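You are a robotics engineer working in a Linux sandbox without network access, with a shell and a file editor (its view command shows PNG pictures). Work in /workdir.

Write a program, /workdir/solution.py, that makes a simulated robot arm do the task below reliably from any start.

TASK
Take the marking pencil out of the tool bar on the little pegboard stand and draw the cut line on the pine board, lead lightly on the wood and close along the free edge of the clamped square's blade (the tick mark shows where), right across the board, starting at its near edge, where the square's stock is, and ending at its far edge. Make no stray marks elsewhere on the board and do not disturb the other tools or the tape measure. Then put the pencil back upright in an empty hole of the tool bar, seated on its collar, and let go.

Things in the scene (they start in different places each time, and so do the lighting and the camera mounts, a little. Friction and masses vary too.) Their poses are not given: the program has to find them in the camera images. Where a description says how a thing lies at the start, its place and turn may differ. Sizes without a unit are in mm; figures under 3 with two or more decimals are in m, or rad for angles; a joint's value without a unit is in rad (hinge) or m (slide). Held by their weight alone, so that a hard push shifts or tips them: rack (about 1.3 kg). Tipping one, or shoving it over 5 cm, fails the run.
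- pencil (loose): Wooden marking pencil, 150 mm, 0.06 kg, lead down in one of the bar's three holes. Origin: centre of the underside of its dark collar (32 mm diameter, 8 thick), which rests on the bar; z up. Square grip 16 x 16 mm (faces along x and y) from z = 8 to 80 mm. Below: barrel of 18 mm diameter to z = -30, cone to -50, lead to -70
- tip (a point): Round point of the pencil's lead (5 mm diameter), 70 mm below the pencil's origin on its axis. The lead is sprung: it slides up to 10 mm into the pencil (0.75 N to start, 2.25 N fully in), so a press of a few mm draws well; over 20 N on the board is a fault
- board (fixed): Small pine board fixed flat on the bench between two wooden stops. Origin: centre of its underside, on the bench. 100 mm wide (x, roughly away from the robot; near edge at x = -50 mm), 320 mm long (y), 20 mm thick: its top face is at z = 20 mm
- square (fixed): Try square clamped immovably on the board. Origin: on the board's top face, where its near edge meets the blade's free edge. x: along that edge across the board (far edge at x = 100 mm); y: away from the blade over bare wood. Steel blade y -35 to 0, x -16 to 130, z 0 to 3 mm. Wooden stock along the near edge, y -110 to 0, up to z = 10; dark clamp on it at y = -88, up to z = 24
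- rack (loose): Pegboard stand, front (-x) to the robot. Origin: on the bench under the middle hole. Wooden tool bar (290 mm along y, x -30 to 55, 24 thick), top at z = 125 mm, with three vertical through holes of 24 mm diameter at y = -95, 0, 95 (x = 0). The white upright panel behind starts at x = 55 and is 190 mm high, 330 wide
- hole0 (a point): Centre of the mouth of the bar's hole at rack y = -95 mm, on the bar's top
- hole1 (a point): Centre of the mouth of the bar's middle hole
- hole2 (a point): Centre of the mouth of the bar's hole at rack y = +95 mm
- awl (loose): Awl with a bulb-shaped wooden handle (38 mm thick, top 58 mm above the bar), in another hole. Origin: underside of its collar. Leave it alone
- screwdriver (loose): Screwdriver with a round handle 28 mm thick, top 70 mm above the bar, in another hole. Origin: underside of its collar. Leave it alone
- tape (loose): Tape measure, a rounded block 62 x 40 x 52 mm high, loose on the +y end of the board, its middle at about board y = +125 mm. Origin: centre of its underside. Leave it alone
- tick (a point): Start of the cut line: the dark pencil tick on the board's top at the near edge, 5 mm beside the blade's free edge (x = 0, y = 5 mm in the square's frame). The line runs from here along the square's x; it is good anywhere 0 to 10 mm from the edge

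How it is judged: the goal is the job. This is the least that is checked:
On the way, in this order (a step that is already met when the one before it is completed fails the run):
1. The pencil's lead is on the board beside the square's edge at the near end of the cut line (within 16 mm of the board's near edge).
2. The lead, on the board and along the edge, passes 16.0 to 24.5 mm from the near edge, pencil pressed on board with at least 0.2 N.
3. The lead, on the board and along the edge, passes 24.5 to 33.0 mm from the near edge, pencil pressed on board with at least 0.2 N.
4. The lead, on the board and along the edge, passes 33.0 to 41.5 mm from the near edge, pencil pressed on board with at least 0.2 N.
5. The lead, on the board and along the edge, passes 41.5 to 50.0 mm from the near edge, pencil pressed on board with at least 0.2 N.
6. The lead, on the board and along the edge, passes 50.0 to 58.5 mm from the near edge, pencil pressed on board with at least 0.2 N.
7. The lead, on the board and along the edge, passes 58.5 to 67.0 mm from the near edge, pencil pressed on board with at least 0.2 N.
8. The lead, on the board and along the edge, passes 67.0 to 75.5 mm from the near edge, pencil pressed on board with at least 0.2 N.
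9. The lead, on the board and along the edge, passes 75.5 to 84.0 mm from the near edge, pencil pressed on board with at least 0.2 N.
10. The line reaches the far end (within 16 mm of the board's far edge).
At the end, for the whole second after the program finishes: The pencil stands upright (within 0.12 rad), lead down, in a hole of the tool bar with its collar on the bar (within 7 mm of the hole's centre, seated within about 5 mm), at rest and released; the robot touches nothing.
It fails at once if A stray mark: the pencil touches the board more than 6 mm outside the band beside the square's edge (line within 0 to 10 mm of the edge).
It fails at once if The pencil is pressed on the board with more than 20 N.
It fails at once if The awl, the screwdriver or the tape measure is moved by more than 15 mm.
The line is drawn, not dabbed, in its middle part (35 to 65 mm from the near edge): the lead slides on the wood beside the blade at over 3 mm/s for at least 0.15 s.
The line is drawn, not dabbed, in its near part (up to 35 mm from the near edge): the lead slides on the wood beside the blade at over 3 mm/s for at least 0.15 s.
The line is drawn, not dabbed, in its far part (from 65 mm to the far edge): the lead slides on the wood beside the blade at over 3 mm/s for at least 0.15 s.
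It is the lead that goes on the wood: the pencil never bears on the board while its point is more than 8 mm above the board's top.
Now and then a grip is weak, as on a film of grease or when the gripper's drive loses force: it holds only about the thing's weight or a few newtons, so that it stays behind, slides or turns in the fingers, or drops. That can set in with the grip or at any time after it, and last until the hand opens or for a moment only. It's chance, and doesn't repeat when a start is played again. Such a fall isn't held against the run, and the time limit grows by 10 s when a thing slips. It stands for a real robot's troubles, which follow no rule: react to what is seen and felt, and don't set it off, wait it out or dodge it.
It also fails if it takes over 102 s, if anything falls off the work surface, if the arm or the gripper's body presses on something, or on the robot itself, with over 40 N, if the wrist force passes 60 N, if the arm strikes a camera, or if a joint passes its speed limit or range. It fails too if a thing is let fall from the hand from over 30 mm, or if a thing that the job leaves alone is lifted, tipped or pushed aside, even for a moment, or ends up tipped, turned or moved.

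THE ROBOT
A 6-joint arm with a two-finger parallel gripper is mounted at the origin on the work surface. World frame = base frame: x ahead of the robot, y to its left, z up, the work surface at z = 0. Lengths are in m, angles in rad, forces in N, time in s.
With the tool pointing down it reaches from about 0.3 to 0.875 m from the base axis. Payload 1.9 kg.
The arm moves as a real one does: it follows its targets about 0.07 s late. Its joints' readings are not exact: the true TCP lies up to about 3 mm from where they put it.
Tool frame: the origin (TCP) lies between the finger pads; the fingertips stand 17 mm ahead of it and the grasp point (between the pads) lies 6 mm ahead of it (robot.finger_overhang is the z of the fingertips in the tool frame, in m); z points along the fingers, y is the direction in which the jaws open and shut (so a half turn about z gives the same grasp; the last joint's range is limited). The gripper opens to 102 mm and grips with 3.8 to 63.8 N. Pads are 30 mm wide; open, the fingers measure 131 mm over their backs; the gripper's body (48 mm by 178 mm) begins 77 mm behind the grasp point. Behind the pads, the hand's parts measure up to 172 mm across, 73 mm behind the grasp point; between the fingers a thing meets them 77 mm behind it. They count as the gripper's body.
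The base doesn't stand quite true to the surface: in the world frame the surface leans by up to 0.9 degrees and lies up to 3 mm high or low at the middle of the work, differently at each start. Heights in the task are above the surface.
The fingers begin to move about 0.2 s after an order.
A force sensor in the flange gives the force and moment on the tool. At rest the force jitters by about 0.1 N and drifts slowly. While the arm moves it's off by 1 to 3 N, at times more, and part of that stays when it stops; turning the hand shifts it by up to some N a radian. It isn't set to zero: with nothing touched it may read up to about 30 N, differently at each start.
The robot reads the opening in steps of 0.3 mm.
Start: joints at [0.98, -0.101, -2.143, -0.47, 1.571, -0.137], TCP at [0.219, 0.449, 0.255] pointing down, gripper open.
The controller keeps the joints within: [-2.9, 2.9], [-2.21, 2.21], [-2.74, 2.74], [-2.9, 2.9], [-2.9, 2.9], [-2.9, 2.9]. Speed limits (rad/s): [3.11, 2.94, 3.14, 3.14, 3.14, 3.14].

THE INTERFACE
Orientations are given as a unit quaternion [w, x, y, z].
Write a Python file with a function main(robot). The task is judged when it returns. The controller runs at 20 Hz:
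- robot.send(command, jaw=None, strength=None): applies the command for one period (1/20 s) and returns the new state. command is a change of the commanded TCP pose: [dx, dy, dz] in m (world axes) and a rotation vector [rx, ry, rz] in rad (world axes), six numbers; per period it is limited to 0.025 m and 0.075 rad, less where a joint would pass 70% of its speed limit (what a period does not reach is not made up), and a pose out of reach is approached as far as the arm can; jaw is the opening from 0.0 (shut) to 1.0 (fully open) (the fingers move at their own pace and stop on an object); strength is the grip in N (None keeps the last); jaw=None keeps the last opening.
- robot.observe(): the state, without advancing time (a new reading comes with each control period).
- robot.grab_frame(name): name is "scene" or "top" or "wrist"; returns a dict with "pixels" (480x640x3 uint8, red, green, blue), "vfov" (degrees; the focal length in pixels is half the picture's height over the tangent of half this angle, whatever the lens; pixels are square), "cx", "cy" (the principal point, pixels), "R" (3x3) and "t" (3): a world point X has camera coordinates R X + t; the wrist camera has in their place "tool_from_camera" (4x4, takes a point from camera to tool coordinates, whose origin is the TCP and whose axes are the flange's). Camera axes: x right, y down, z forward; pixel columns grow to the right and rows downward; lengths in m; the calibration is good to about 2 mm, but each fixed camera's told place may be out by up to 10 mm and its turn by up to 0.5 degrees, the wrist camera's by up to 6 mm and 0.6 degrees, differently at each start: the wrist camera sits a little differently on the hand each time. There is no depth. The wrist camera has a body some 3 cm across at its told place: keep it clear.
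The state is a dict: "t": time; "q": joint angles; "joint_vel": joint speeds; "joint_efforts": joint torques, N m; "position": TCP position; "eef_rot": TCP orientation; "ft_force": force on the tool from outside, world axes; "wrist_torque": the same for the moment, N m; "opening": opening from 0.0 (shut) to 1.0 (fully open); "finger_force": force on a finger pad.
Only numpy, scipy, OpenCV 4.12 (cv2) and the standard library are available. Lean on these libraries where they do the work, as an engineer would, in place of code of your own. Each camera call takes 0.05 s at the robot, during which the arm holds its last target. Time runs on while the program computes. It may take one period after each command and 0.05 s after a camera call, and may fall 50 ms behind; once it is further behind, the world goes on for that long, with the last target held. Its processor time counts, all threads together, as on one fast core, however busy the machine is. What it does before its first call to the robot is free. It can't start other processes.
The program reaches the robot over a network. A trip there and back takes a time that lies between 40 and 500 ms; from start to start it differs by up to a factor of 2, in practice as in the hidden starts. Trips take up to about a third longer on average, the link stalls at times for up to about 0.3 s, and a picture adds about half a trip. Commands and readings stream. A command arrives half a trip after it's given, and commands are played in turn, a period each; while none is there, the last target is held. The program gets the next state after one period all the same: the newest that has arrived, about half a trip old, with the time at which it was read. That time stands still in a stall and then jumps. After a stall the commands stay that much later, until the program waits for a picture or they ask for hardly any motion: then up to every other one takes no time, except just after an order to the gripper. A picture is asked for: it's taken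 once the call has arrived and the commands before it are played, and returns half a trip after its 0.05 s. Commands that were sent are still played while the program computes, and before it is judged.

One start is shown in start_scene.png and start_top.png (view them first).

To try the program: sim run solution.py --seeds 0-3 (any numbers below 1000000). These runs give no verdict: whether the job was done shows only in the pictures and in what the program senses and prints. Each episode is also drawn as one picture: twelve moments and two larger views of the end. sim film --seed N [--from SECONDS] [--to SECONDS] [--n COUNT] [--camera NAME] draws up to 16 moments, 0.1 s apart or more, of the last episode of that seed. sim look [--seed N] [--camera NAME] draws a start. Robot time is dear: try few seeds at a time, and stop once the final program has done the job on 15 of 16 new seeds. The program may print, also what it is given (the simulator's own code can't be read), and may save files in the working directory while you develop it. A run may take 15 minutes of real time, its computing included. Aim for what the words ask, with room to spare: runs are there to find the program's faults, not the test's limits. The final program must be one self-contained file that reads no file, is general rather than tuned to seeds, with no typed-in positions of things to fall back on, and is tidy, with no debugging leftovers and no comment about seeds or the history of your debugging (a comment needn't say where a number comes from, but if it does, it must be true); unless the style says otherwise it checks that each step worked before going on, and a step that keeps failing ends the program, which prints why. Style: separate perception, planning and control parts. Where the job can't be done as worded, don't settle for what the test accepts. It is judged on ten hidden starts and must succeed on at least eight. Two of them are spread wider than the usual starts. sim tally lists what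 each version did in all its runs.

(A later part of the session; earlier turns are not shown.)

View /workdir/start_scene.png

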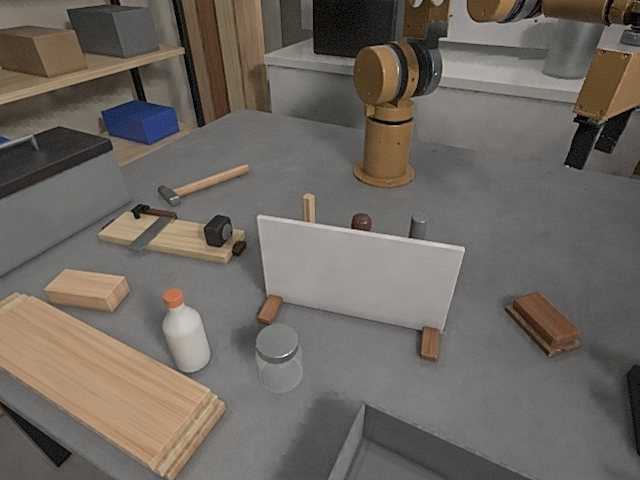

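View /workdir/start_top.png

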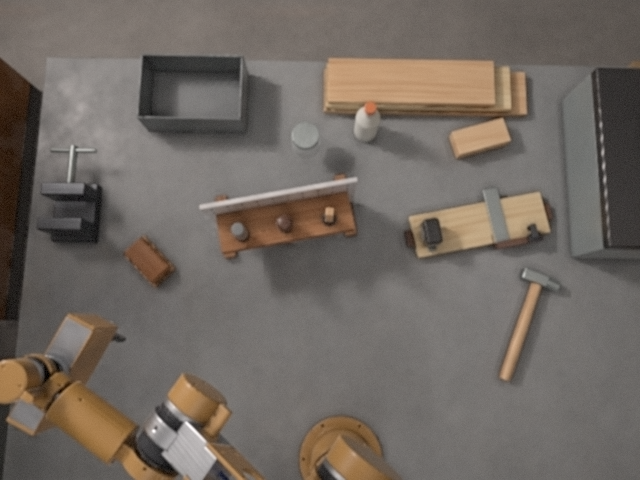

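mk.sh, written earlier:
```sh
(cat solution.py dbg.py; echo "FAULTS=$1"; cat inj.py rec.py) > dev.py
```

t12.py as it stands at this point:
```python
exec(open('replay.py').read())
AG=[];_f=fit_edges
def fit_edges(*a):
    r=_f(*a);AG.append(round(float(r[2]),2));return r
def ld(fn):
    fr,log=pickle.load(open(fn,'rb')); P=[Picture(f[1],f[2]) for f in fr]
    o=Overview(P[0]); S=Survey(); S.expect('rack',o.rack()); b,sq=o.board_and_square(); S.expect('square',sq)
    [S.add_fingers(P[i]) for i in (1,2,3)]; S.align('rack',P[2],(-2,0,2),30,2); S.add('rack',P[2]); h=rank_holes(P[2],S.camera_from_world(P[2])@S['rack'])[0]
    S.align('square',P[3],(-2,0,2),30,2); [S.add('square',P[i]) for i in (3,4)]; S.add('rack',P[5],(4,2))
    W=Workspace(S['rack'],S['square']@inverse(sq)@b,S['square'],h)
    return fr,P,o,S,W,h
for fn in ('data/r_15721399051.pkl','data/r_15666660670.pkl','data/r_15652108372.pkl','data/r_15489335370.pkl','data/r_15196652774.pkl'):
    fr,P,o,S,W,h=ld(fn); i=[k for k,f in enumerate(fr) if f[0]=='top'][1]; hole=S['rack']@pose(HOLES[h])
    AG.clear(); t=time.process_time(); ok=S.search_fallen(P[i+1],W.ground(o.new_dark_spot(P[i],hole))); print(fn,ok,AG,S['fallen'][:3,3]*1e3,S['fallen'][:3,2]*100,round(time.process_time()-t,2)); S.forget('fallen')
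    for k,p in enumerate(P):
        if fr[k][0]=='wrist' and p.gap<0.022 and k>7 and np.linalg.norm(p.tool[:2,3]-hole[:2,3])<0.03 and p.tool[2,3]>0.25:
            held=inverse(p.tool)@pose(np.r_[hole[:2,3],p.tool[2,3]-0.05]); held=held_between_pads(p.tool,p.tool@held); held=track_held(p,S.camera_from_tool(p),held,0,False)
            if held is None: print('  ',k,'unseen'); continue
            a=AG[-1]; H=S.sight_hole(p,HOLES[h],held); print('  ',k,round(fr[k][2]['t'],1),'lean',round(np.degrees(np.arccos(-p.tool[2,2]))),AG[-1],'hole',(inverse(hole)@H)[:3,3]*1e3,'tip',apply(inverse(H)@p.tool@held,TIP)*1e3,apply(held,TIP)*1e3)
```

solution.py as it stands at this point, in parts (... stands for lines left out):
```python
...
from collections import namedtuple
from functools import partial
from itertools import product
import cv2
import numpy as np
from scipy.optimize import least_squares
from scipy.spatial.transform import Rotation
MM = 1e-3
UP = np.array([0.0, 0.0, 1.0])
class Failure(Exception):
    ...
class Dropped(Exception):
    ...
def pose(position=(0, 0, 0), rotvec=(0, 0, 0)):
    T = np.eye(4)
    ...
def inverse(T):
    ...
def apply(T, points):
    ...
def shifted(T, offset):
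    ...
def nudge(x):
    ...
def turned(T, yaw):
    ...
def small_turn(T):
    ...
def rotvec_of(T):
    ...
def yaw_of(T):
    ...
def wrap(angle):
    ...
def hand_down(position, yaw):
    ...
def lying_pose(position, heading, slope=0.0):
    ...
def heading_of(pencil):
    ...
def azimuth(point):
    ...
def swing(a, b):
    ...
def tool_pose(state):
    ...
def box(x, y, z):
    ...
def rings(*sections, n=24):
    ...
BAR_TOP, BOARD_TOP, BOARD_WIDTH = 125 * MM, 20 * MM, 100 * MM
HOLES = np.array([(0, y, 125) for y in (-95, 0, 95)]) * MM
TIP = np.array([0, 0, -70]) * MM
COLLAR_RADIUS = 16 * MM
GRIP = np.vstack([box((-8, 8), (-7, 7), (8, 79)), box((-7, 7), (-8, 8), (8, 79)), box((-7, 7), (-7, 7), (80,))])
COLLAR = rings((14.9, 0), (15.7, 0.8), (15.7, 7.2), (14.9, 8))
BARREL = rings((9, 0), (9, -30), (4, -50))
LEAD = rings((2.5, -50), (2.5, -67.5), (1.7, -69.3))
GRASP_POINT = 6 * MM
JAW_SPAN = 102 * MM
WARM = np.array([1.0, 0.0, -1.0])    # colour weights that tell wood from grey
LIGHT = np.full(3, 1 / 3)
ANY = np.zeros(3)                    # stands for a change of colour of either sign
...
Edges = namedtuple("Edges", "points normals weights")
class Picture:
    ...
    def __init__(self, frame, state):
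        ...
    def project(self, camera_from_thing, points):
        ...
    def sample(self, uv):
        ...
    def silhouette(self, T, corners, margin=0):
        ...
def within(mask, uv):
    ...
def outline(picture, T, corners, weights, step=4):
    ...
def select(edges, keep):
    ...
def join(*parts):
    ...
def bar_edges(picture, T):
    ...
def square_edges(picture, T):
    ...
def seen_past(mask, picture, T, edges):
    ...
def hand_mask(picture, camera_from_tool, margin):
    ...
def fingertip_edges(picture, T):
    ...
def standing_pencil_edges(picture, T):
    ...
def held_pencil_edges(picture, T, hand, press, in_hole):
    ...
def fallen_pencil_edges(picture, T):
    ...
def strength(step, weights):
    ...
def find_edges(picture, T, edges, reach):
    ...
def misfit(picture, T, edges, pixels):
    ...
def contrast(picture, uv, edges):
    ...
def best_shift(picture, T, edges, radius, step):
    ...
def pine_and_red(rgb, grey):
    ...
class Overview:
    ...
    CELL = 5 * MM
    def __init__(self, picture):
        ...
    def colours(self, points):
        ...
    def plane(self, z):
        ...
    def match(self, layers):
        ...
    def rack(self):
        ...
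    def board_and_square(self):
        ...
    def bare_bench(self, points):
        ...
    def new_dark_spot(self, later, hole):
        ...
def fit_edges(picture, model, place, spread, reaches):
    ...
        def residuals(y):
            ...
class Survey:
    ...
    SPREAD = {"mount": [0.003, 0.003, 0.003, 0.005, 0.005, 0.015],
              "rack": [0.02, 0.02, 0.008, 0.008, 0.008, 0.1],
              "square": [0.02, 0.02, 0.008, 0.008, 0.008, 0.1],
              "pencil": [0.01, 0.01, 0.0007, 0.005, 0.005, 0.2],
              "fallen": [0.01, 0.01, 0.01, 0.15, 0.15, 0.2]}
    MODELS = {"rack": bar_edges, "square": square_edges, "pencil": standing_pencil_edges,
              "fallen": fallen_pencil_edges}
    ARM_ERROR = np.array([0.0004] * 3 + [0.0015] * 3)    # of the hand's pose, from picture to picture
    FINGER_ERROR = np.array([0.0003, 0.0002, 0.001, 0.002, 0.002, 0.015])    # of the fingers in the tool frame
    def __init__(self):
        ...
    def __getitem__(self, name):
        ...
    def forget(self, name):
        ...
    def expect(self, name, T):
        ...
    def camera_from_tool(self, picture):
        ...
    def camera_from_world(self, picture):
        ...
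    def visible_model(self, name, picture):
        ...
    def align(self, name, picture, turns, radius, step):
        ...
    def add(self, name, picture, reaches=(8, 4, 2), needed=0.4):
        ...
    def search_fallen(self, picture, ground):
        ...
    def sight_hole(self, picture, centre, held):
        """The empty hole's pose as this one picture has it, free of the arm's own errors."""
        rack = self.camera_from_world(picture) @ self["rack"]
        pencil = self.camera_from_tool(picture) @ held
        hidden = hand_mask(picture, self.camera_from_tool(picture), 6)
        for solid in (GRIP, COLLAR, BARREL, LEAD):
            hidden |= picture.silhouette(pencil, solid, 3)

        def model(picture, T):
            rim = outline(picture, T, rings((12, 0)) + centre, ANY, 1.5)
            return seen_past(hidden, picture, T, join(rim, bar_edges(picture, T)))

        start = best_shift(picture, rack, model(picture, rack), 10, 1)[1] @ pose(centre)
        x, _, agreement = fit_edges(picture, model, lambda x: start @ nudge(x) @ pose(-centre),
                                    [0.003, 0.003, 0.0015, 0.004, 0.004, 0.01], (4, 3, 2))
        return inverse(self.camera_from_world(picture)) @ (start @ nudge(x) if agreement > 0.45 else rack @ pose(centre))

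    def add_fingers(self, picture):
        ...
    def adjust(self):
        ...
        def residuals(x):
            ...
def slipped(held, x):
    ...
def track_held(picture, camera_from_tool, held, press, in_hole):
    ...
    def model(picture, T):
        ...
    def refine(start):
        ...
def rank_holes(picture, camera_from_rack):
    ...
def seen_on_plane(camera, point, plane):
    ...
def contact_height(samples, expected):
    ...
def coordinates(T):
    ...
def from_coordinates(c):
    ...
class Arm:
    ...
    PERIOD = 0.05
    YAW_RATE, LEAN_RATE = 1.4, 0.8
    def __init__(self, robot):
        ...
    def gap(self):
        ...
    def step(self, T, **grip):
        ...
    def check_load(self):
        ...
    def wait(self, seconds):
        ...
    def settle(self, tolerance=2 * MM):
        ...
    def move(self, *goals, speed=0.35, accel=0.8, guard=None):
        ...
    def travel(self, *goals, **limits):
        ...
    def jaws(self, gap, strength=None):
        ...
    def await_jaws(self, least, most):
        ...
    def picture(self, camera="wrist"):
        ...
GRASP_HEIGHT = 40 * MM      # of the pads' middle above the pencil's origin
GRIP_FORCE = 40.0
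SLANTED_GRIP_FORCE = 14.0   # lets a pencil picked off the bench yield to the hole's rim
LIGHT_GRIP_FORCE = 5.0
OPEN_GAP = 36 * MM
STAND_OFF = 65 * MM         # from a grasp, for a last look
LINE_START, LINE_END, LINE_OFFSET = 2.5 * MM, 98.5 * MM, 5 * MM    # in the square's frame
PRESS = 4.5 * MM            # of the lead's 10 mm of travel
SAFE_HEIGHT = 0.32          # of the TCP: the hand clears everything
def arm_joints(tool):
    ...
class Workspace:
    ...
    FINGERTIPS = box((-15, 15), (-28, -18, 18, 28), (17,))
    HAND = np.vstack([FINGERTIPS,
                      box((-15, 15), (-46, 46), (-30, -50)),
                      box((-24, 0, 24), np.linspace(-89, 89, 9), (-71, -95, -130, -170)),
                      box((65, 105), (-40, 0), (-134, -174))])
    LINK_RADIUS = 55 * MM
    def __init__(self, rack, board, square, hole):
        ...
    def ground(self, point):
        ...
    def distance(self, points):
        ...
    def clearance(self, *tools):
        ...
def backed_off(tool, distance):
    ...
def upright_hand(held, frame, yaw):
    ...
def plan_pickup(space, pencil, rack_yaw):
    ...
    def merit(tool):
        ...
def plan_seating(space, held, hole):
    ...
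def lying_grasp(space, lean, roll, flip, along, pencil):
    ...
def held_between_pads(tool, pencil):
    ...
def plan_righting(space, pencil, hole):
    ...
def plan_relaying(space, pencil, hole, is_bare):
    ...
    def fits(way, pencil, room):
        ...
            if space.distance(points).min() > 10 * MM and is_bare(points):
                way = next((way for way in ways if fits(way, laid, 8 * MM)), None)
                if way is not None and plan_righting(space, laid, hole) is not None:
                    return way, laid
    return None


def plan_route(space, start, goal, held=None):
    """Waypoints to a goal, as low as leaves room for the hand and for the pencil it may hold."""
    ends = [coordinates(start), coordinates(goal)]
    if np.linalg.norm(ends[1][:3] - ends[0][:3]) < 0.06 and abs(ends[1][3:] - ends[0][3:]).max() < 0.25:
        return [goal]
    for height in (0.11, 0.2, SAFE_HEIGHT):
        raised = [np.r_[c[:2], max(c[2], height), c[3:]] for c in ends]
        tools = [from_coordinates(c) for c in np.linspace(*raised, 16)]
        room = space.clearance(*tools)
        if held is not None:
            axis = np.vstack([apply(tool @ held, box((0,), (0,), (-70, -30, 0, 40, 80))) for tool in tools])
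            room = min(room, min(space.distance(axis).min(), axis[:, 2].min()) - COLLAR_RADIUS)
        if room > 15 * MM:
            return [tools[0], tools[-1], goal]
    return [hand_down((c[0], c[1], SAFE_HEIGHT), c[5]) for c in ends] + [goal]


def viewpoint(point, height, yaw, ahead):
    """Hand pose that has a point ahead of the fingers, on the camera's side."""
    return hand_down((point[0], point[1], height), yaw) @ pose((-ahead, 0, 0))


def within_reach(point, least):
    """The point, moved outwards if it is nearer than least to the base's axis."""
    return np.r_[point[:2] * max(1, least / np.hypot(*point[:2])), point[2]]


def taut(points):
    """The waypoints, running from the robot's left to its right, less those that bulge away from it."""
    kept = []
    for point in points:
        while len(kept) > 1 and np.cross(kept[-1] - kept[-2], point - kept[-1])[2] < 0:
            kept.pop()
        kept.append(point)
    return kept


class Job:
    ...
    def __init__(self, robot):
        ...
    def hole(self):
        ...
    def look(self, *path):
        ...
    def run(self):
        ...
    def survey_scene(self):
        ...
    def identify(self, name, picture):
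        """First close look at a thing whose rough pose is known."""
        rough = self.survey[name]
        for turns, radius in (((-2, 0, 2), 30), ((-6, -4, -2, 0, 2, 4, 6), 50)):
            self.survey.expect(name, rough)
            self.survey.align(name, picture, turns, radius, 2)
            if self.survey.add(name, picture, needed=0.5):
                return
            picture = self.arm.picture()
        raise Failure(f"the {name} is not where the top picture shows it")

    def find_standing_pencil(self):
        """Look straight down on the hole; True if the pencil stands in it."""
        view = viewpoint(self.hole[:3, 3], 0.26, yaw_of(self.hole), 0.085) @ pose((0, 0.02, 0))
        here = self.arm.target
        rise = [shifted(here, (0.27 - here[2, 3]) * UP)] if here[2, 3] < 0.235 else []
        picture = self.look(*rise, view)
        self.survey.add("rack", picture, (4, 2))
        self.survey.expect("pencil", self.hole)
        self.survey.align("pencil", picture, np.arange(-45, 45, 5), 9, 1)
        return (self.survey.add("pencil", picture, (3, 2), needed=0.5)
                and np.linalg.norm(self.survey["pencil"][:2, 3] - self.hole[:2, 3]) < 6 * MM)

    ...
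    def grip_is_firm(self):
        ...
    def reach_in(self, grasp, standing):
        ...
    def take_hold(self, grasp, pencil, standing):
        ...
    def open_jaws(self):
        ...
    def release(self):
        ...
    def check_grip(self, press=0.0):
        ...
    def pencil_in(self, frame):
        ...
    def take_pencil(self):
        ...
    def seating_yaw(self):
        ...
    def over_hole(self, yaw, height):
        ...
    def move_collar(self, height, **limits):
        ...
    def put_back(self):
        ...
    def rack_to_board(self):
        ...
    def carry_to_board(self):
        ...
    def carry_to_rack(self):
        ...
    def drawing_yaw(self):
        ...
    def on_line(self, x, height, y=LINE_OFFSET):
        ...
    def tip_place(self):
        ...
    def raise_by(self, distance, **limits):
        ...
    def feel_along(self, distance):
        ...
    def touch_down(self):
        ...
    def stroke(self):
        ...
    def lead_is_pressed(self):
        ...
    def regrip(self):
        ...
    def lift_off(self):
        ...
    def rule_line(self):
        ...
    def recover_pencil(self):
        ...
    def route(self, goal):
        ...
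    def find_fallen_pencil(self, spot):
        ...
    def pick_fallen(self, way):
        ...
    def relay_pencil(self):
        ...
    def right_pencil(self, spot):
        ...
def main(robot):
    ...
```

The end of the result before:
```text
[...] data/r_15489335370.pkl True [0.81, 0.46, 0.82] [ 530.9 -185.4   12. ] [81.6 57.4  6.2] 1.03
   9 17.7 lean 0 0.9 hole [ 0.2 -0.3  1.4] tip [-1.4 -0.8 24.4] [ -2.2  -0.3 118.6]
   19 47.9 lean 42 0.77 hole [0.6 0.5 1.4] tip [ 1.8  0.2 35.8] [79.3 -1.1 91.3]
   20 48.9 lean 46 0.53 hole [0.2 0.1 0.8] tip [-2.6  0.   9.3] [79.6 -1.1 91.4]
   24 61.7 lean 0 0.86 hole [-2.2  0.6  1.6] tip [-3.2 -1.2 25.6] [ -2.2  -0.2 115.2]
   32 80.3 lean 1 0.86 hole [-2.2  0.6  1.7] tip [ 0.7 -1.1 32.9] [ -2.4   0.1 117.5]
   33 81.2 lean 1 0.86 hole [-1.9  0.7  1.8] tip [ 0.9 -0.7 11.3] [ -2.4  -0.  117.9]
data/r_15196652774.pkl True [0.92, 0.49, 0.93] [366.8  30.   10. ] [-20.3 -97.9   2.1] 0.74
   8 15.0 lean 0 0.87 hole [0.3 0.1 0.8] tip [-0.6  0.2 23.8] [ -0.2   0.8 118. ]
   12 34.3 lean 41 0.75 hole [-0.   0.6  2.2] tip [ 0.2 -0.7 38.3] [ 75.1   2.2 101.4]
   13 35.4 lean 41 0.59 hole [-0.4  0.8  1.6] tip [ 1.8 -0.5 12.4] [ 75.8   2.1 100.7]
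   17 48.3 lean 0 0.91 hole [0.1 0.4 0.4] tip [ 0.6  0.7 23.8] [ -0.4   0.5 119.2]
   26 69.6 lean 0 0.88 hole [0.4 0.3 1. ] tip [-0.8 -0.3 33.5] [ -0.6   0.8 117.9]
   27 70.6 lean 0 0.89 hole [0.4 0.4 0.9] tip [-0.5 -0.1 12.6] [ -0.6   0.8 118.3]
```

```bash
cd /workdir; cat > t13.py <<'E'
exec(open('t12.py').read().split("for fn in")[0])
fr,P,o,S,W,h=ld('data/r_15666660670.pkl'); log=pickle.load(open('data/r_15666660670.pkl','rb'))[1]
print(S['rack'][:3]*1e3)
for k,p in enumerate(P):
    if fr[k][0]!='wrist': continue
    T=S.camera_from_world(p)@S['rack']; m=S.visible_model('rack',p)
    try:
        T=best_shift(p,T,m(p,T),20,1)[1]; x,c,a=fit_edges(p,m,lambda x:T@nudge(x),[.01,.01,.001,.002,.002,.05],(6,3,2)); D=inverse(S['rack'])@inverse(S.camera_from_world(p))@T@nudge(x)
        if a>0.5 and len(m(p,T).points)>40: print(k,round(fr[k][2]['t'],1),round(a,2),(apply(D,HOLES[0])-HOLES[0])*1e3,round(yaw_of(D)*1e3,1))
    except Exception as e: pass
F=np.array([s['ft_force'] for _,_,s in log]); from scipy.ndimage import median_filter
d=np.linalg.norm(F-median_filter(F,(31,1)),axis=1)
for (c,k,s),e in zip(log,d):
    if e>3.2 and s['t']>36: print(round(s['t'],2),s['position']*1e3,s['ft_force'],round(e,1),round(W.clearance(tool_pose(s))*1e3))
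E
python3 t13.py; sim film --seed 14 --from 44 --to 69 --n 12 --camera top
```

```text
[[ 999.9   15.8   -3.7  521.6]
 [ -15.8  999.9    2.1  289.2]
 [   3.7   -2.1 1000.    -2.3]]
2 2.6 0.84 [ 0.1 -0.2  0.1] 0.1
5 8.8 1.0 [-0.   0.2 -0. ] 0.0
6 10.3 0.79 [0.4 0.2 0.1] 0.4
7 13.2 0.81 [0.7 0.3 0. ] 0.6
8 14.8 0.81 [0.3 0.5 0.1] 0.3
17 36.3 0.92 [-0.1  0.3  0. ] -0.4
19 40.7 0.7 [ 0.2  0.  -0.1] 1.0
24 67.7 0.96 [ 9.9 -0.4  1.3] 22.9
25 68.9 0.96 [10.2  0.1  0.9] 22.8
26 70.8 0.97 [8.2 1.  6.9] 11.6
27 72.1 0.96 [5.  0.3 0.6] 11.0
28 73.3 0.98 [5.5 0.7 1.2] 11.8
29 81.3 1.0 [ 2.1 -1.  -0.4] 11.5
30 81.9 1.0 [ 2.2 -1.1 -0.4] 11.2
49.12 [465.9  83.8 116.1] [ 4.2  5.4 -9.5] 6.0 40
70.3 [516.  181.2 221.5] [5.9 5.4 5. ] 6.8 32
70.35 [516.7 181.7 220.8] [4.  5.6 9.4] 11.6 32
70.4 [516.8 181.1 217.8] [ 9.6  6.5 -0.8] 3.3 31
70.5 [516.5 181.1 212.4] [10.4  6.7 -0.5] 4.2 30
70.6 [515.7 181.1 210. ] [10.1  6.  -2.6] 3.5 31
75.31 [517.6 180.  192. ] [ 8.9  3.1 -0.8] 3.4 23
76.36 [517.5 180.3 171.9] [7.3 5.6 4. ] 5.5 20
76.41 [517.7 180.5 171.7] [6.8 6.3 6.8] 8.3 20
76.46 [517.8 180.7 171.5] [6.4 7.7 8.1] 9.8 20
76.51 [517.9 180.8 171.2] [5.6 8.2 8.2] 10.0 20
76.56 [517.9 180.8 171.2] [5.9 8.2 5.3] 7.1 20
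76.61 [517.8 180.5 171.3] [6.5 7.5 2.3] 4.1 20
picture: /workdir/pics/part_3_14.png
```

View /workdir/pics/part_3_14.png

```bash
cd /workdir; cat >> t13.py <<'E'
print()
for (c,k,s) in log:
    if 48.3<s['t']<50.2: print(round(s['t'],2),s['position']*1e3,s['ft_force'],np.round(s['wrist_torque'],2)*10,np.degrees(coordinates(tool_pose(s))[3:]),round(W.clearance(tool_pose(s))*1e3))
E
python3 t13.py | tail -36
```

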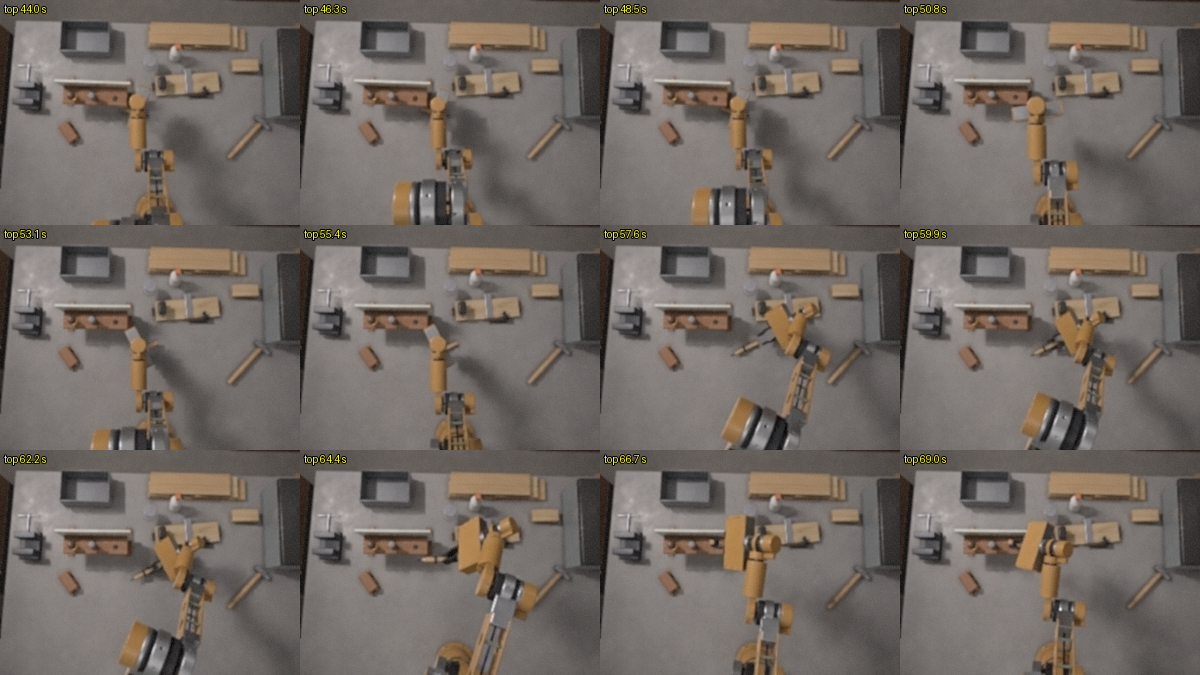

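```text
48.42 [468.5  83.9  37.6] [ 6.3  5.7 -4.3] [-0.8  1.3  1. ] [  -0.1    0.1 -103.7] 31
48.48 [468.5  83.9  37.6] [ 6.3  5.5 -4.5] [-0.8  1.3  1.1] [  -0.1    0.1 -103.7] 31
48.52 [468.5  83.9  37.6] [ 6.6  5.8 -4.2] [-0.8  1.3  1.1] [  -0.1    0.1 -103.7] 31
48.58 [468.3  83.9  37.4] [ 6.9  5.6 -4.2] [-0.8  1.2  1.1] [  -0.1    0.1 -103.7] 31
48.62 [467.8  83.8  37.6] [ 6.8  5.7 -4.8] [-0.8  1.3  1.2] [  -0.1    0.2 -103.7] 31
48.67 [467.4  83.8  38.7] [ 6.7  5.6 -4.3] [-0.8  1.3  1. ] [  -0.1    0.3 -103.7] 31
48.73 [467.1  83.8  41.2] [ 6.6  5.6 -4. ] [-0.8  1.1  1.1] [  -0.1    0.4 -103.7] 31
48.77 [467.   83.8  45.4] [ 6.   5.4 -4. ] [-0.8  1.1  1. ] [  -0.1    0.4 -103.7] 31
48.83 [467.   83.8  51.2] [ 6.2  5.3 -4.3] [-0.8  1.2  1.1] [  -0.1    0.4 -103.7] 31
48.88 [467.3  83.8  58.7] [ 6.8  6.1 -4.1] [-0.9  1.2  1.1] [  -0.1    0.4 -103.7] 32
48.92 [467.3  83.8  67.1] [ 6.4  5.8 -4.5] [-0.8  0.7  1.1] [  -0.1    0.3 -103.7] 35
48.98 [466.5  83.8  76.6] [ 6.7  5.1 -4. ] [-0.9  1.3  1.1] [  -0.1    0.5 -103.7] 40
49.02 [466.   83.8  88.2] [ 6.6  5.3 -4.3] [-0.8  1.5  1. ] [  -0.1    0.6 -103.7] 40
49.08 [466.2  83.8 101.9] [ 5.7  4.7 -4.8] [-0.7  1.2  0.9] [  -0.1    0.5 -103.7] 40
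49.12 [465.9  83.8 116.1] [ 4.2  5.4 -9.5] [-6.4  9.3  3.7] [  -0.1    0.5 -103.4] 40
49.17 [466.5  83.9 131.4] [ 6.2  6.4 -3.4] [-0.8  1.2  1.1] [  -0.1    0.3 -103.1] 40
49.23 [467.6  84.  146.7] [ 6.3  6.5 -3.1] [-0.8  1.2  1.2] [  -0.1   -0.  -102.4] 41
49.27 [468.1  84.  160.4] [ 6.7  6.5 -3. ] [-0.8  1.2  1. ] [  -0.1   -0.2 -101.4] 45
49.33 [468.1  84.  171.9] [ 6.5  6.3 -4. ] [-0.8  1.2  0.9] [  -0.1   -0.4 -100. ] 51
49.38 [467.6  84.  181.2] [ 6.2  6.1 -2.8] [-0.8  1.3  0.9] [ -0.1  -0.4 -98.2] 57
49.42 [466.9  84.  188.4] [ 6.9  5.9 -3.1] [-0.9  1.2  0.7] [ -0.1  -0.4 -96. ] 62
49.48 [466.1  84.  193.8] [ 6.4  5.9 -3. ] [-0.9  1.1  0.9] [ -0.1  -0.3 -93.4] 66
49.52 [465.1  83.9 197.5] [ 7.5  5.8 -3.8] [-1.   1.2  0.7] [ -0.1  -0.3 -90.5] 68
49.58 [464.   83.9 199.9] [ 7.2  5.5 -3.5] [-0.9  1.2  0.6] [ -0.1  -0.3 -87.2] 69
49.62 [463.   83.9 201.3] [ 6.4  5.6 -3.2] [-1.   1.2  0.5] [ -0.1  -0.2 -83.6] 70
49.67 [462.3  83.8 202.1] [ 6.5  5.1 -3.4] [-1.   1.   0.3] [ -0.1  -0.2 -79.8] 70
49.73 [461.2  83.8 202.1] [ 6.2  6.  -3.7] [-1.   0.9  0.3] [ -0.1  -0.2 -75.9] 69
49.77 [459.8  83.7 201.7] [ 6.   5.9 -3.9] [-1.1  1.   0.2] [ -0.1  -0.1 -72. ] 68
49.83 [458.5  83.7 201.2] [ 7.   5.9 -3.4] [-1.1  1.   0.1] [ -0.1  -0.1 -68. ] 68
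49.88 [457.3  83.7 201. ] [ 6.7  5.5 -3.5] [-1.1  1.   0. ] [ -0.1  -0.1 -64. ] 67
49.92 [456.1  83.6 201. ] [ 5.9  4.8 -3.7] [-1.1  0.8 -0.2] [ -0.1  -0.1 -60.1] 67
49.98 [455.   83.6 201. ] [ 6.3  5.7 -3.7] [-1.2  0.8 -0.3] [ -0.1  -0.1 -56.1] 68
50.02 [453.9  83.5 201. ] [ 5.8  5.3 -2.8] [-1.1  0.7 -0.3] [ -0.1  -0.1 -52.1] 68
50.08 [452.8  83.5 201.1] [ 6.4  4.9 -2.9] [-1.1  0.7 -0.5] [ -0.1  -0.1 -48.1] 69
50.12 [451.7  83.5 201.1] [ 5.8  5.3 -3. ] [-1.1  0.6 -0.5] [ -0.1  -0.1 -44.2] 70
50.17 [450.6  83.5 201.1] [ 6.   5.9 -3. ] [-1.1  0.6 -0.7] [ -0.1  -0.1 -40.2] 71
```

```bash
cd /workdir; python3 - <<'E'
s=open('solution.py').read()
def rep(a,b):
    global s
    assert s.count(a)==1,(s.count(a),a); s=s.replace(a,b)
def sect(a,b,new):
    global s
    i=s.index(a); j=s.index(b,i); s=s[:i]+new+s[j:]
sect('def plan_route','def viewpoint','''def plan_route(space, start, goal, held=None):
    """Waypoints to a goal, as low as leaves room for the hand and for the pencil it may hold."""
    def room(*path):
        legs = zip(path, path[1:])
        tools = [from_coordinates(c) for a, b in legs for c in np.linspace(coordinates(a), coordinates(b), 12)]
        least = space.clearance(*tools)
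        if held is not None:
            axis = np.vstack([apply(tool @ held, box((0,), (0,), (-70, -35, 0, 40, 80))) for tool in tools])
            least = min(least, space.distance(axis).min() - COLLAR_RADIUS)
        return least

    def climb(T, height):
        """From a pose up to a height, first stepping out from under anything in the way."""
        rise = max(height - T[2, 3], 0) * UP
        paths = [[T, shifted(T, rise)]]
        if rise.any() and room(*paths[0]) < 8 * MM:
            asides = [shifted(T, 0.05 * pose(rotvec=a * UP)[:3, 0]) for a in np.arange(8) * np.pi / 4]
            paths += [[T, aside, shifted(aside, rise)] for aside in asides]
            return max(paths, key=lambda path: room(*path))
        return paths[0]

    change = coordinates(goal) - coordinates(start)
    if np.linalg.norm(change[:3]) < 0.06 and abs(change[3:]).max() < 0.25:
        return [goal]
    for height in (0.13, 0.2, SAFE_HEIGHT):
        up, down = climb(start, height), climb(goal, height)[::-1]
        if room(up[-1], down[0]) > 15 * MM:
            return up[1:] + down
    upright = [hand_down(T[:3, 3], coordinates(T)[5]) for T in (up[-1], down[0])]
    return up[1:] + upright + down


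''')
rep('model(picture, rack), 10, 1)[1]','model(picture, rack), 20, 1)[1]')
rep('''        self.survey.add("rack", picture, (4, 2))
        self.survey.expect("pencil"''','''        if not self.survey.add("rack", picture, (4, 2)):
            self.identify("rack", picture)
        self.survey.expect("pencil"''')
rep('"""First close look at a thing whose rough pose is known."""','"""Survey a thing anew from a close picture and its rough pose."""')
rep('is not where the top picture shows it','is not where it is expected')
open('solution.py','w').write(s)
E
sh mk.sh "[]"; sim run dev.py --seeds 20-25 | grep -v -e seen -e 'check_grip.*40)' -e picture -e survey_scene
```

```text
seed 20: ran (48.58 s, 1.5 s of it while the program computed)
  peaks (forces smoothed over 0.04 s; joint_speed as a share of its limit): {'wrist_N': 3.29, 'joint_speed': 0.22}
  printed:
      3.0 identify 0.89 
      6.1 identify 1.0 
     10.5 find_standing_pencil (True, 1, array([0.1, 0.4, 0.1]), array([-1.8,  0.4,  2. , -0.1,  1.4,  5.2]), [1.0, 0.86]) 
     15.1 take_hold (True, array([ -0. ,   0. , -27.1])) 
     16.8 take_pencil  
          contact 0.8 step 0.89 other 0.36
          contact 1.5 step 0.91 other 0.27
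     45.6 put_back  
     47.1 find_standing_pencil (True, 1, array([0.1, 1.5, 0.2]), array([-1.8,  0.4,  2.1, -2. ,  2.7,  7.9]), [1.0, 0.81]) 
    Done: the line is drawn and the pencil is back in its hole.
    saved data/r_15919439469.pkl
seed 21: ran (73.11 s, 2.1 s of it while the program computed)
  peaks (forces smoothed over 0.04 s; joint_speed as a share of its limit): {'wrist_N': 3.39, 'joint_speed': 0.25}
  printed:
      3.1 identify 0.93 
      5.8 identify 1.0 
      9.5 find_standing_pencil (True, 0, array([-0.3,  0.6,  0.3]), array([-3.7,  0.2,  1.4,  5. ,  1.5,  9.6]), [1.0, 0.86]) 
     14.1 take_hold (True, array([ -0. ,   0. , -36.4])) 
    The pencil has slipped: its point moved 4 mm.
     21.5 put_back  
     23.0 find_standing_pencil (True, 0, array([0.9, 1.2, 0.4]), array([-3.7,  0.2,  1.4,  5.2,  1.4,  9.4]), [1.0, 0.87]) 
     27.6 take_hold (True, array([ -0. ,   0. , -36.7])) 
    The gripper has lost force.
     29.3 check_grip (array([ -1.4,   0.8, 118.6]), 20) 0.68
    The gripper has lost force.
     30.1 check_grip (array([ -1.5,   0.5, 118.5]), 20) 0.68
     34.9 put_back  
     36.4 find_standing_pencil (True, 0, array([0.7, 1.2, 0.4]), array([-3.7,  0.2,  1.5,  5.2,  1.5,  9.4]), [1.0, 0.9]) 
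     41.0 take_hold (True, array([ -0. ,   0. , -36.9])) 
     42.6 take_pencil  
          contact 1.6 step 0.66 other 0.66
          contact -0.3 step 1.18 other 0.24
     70.1 put_back  
     71.6 find_standing_pencil (True, 0, array([1. , 1.9, 0.3]), array([-3.7,  0.3,  1.3,  8.4,  0.7,  9. ]), [1.0, 0.91]) 
    Done: the line is drawn and the pencil is back in its hole.
    saved data/r_15944699814.pkl
seed 22: ran (45.78 s, 1.49 s of it while the program computed)
  peaks (forces smoothed over 0.04 s; joint_speed as a share of its limit): {'wrist_N': 1.37, 'joint_speed': 0.31}
  printed:
      2.9 identify 0.91 
      5.2 identify 1.0 
      8.5 find_standing_pencil (True, 0, array([0.3, 0.4, 0.3]), array([ 0.2, -0.3, -2. ,  3.3,  0.6, 13.5]), [1.0, 0.84]) 
    The gripper has lost force.
     12.8 check_grip (array([ -1.3,   0.5, 116.2]), 9) 0.82
     15.7 take_hold (True, array([-0. ,  0. , -3.1])) 
     17.3 take_pencil  
          contact 1.1 step 0.63 other 0.52
          contact 1.1 step 1.16 other 0.50
     42.8 put_back  
     44.3 find_standing_pencil (True, 0, array([1. , 1.1, 0.1]), array([ 0.2, -0.3, -2. ,  4.7, -0.4, 14.1]), [1.0, 0.85]) 
    Done: the line is drawn and the pencil is back in its hole.
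    saved data/r_15927653442.pkl
seed 23: ran (44.68 s, 1.49 s of it while the program computed)
  peaks (forces smoothed over 0.04 s; joint_speed as a share of its limit): {'wrist_N': 2.89, 'joint_speed': 0.28}
  printed:
      2.9 identify 0.89 
      5.5 identify 1.0 
      9.3 find_standing_pencil (True, 0, array([-0.1,  0.6, -0.1]), array([-0.2, -0.1,  4.2,  3.7,  1.2,  3.7]), [1.0, 0.87]) 
     13.8 take_hold (True, array([-0. ,  0. , -4.9])) 
     15.4 take_pencil  
          contact -0.8 step 0.98 other 0.24
          contact 0.4 step 1.07 other 0.23
     41.8 put_back  
     43.2 find_standing_pencil (True, 0, array([ 0.3,  1.7, -0.1]), array([-0.2, -0.1,  4.2,  5.1,  1.1,  4.4]), [1.0, 0.91]) 
    Done: the line is drawn and the pencil is back in its hole.
    saved data/r_15917809756.pkl
seed 24: ran (48.94 s, 1.48 s of it while the program computed)
  peaks (forces smoothed over 0.04 s; joint_speed as a share of its limit): {'wrist_N': 1.29, 'joint_speed': 0.28}
  printed:
      2.4 identify 0.95 
      5.2 identify 1.0 
      8.8 find_standing_pencil (True, 0, array([-0.3, -0.8, -0.1]), array([-6.4,  5.1, -2.4, -1.1, -1.2,  8.5]), [1.0, 0.85]) 
     13.1 take_hold (True, array([ -0.,   0., -17.])) 
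     14.6 take_pencil  
          contact None step 0.50 other 0.32
          contact None step 0.55 other 0.50
    The board was not felt where it should be.
    Going on with the line from 2 mm.
          contact -0.1 step 0.94 other 0.53
          contact 0.8 step 1.15 other 0.32
     46.1 put_back  
     47.5 find_standing_pencil (True, 0, array([-0. , -0. , -0.1]), array([-6.4,  5.1, -2.5, -1.4, -1.6,  9.3]), [1.0, 0.84]) 
    Done: the line is drawn and the pencil is back in its hole.
    saved data/r_15957893237.pkl
seed 25: ran (43.47 s, 1.43 s of it while the program computed)
  peaks (forces smoothed over 0.04 s; joint_speed as a share of its limit): {'wrist_N': 3.07, 'joint_speed': 0.3}
  printed:
      3.0 identify 0.88 
      5.5 identify 1.0 
      9.1 find_standing_pencil (True, 0, array([-0. ,  0.1,  0.2]), array([ 0.7,  4.6,  0.2, -0.5,  2.5, 10.1]), [1.0, 0.88]) 
     13.2 take_hold (True, array([-0. , -0. ,  3.8])) 
     14.8 take_pencil  
          contact 1.4 step 0.78 other 0.60
          contact 0.7 step 0.63 other 0.63
     40.6 put_back  
     42.0 find_standing_pencil (True, 0, array([1.3, 1.3, 0.2]), array([ 0.7,  4.6,  0.2, -1. ,  1.2, 11.4]), [1.0, 0.88]) 
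    Done: the line is drawn and the pencil is back in its hole.
    saved data/r_15956467101.pkl
6 run
```

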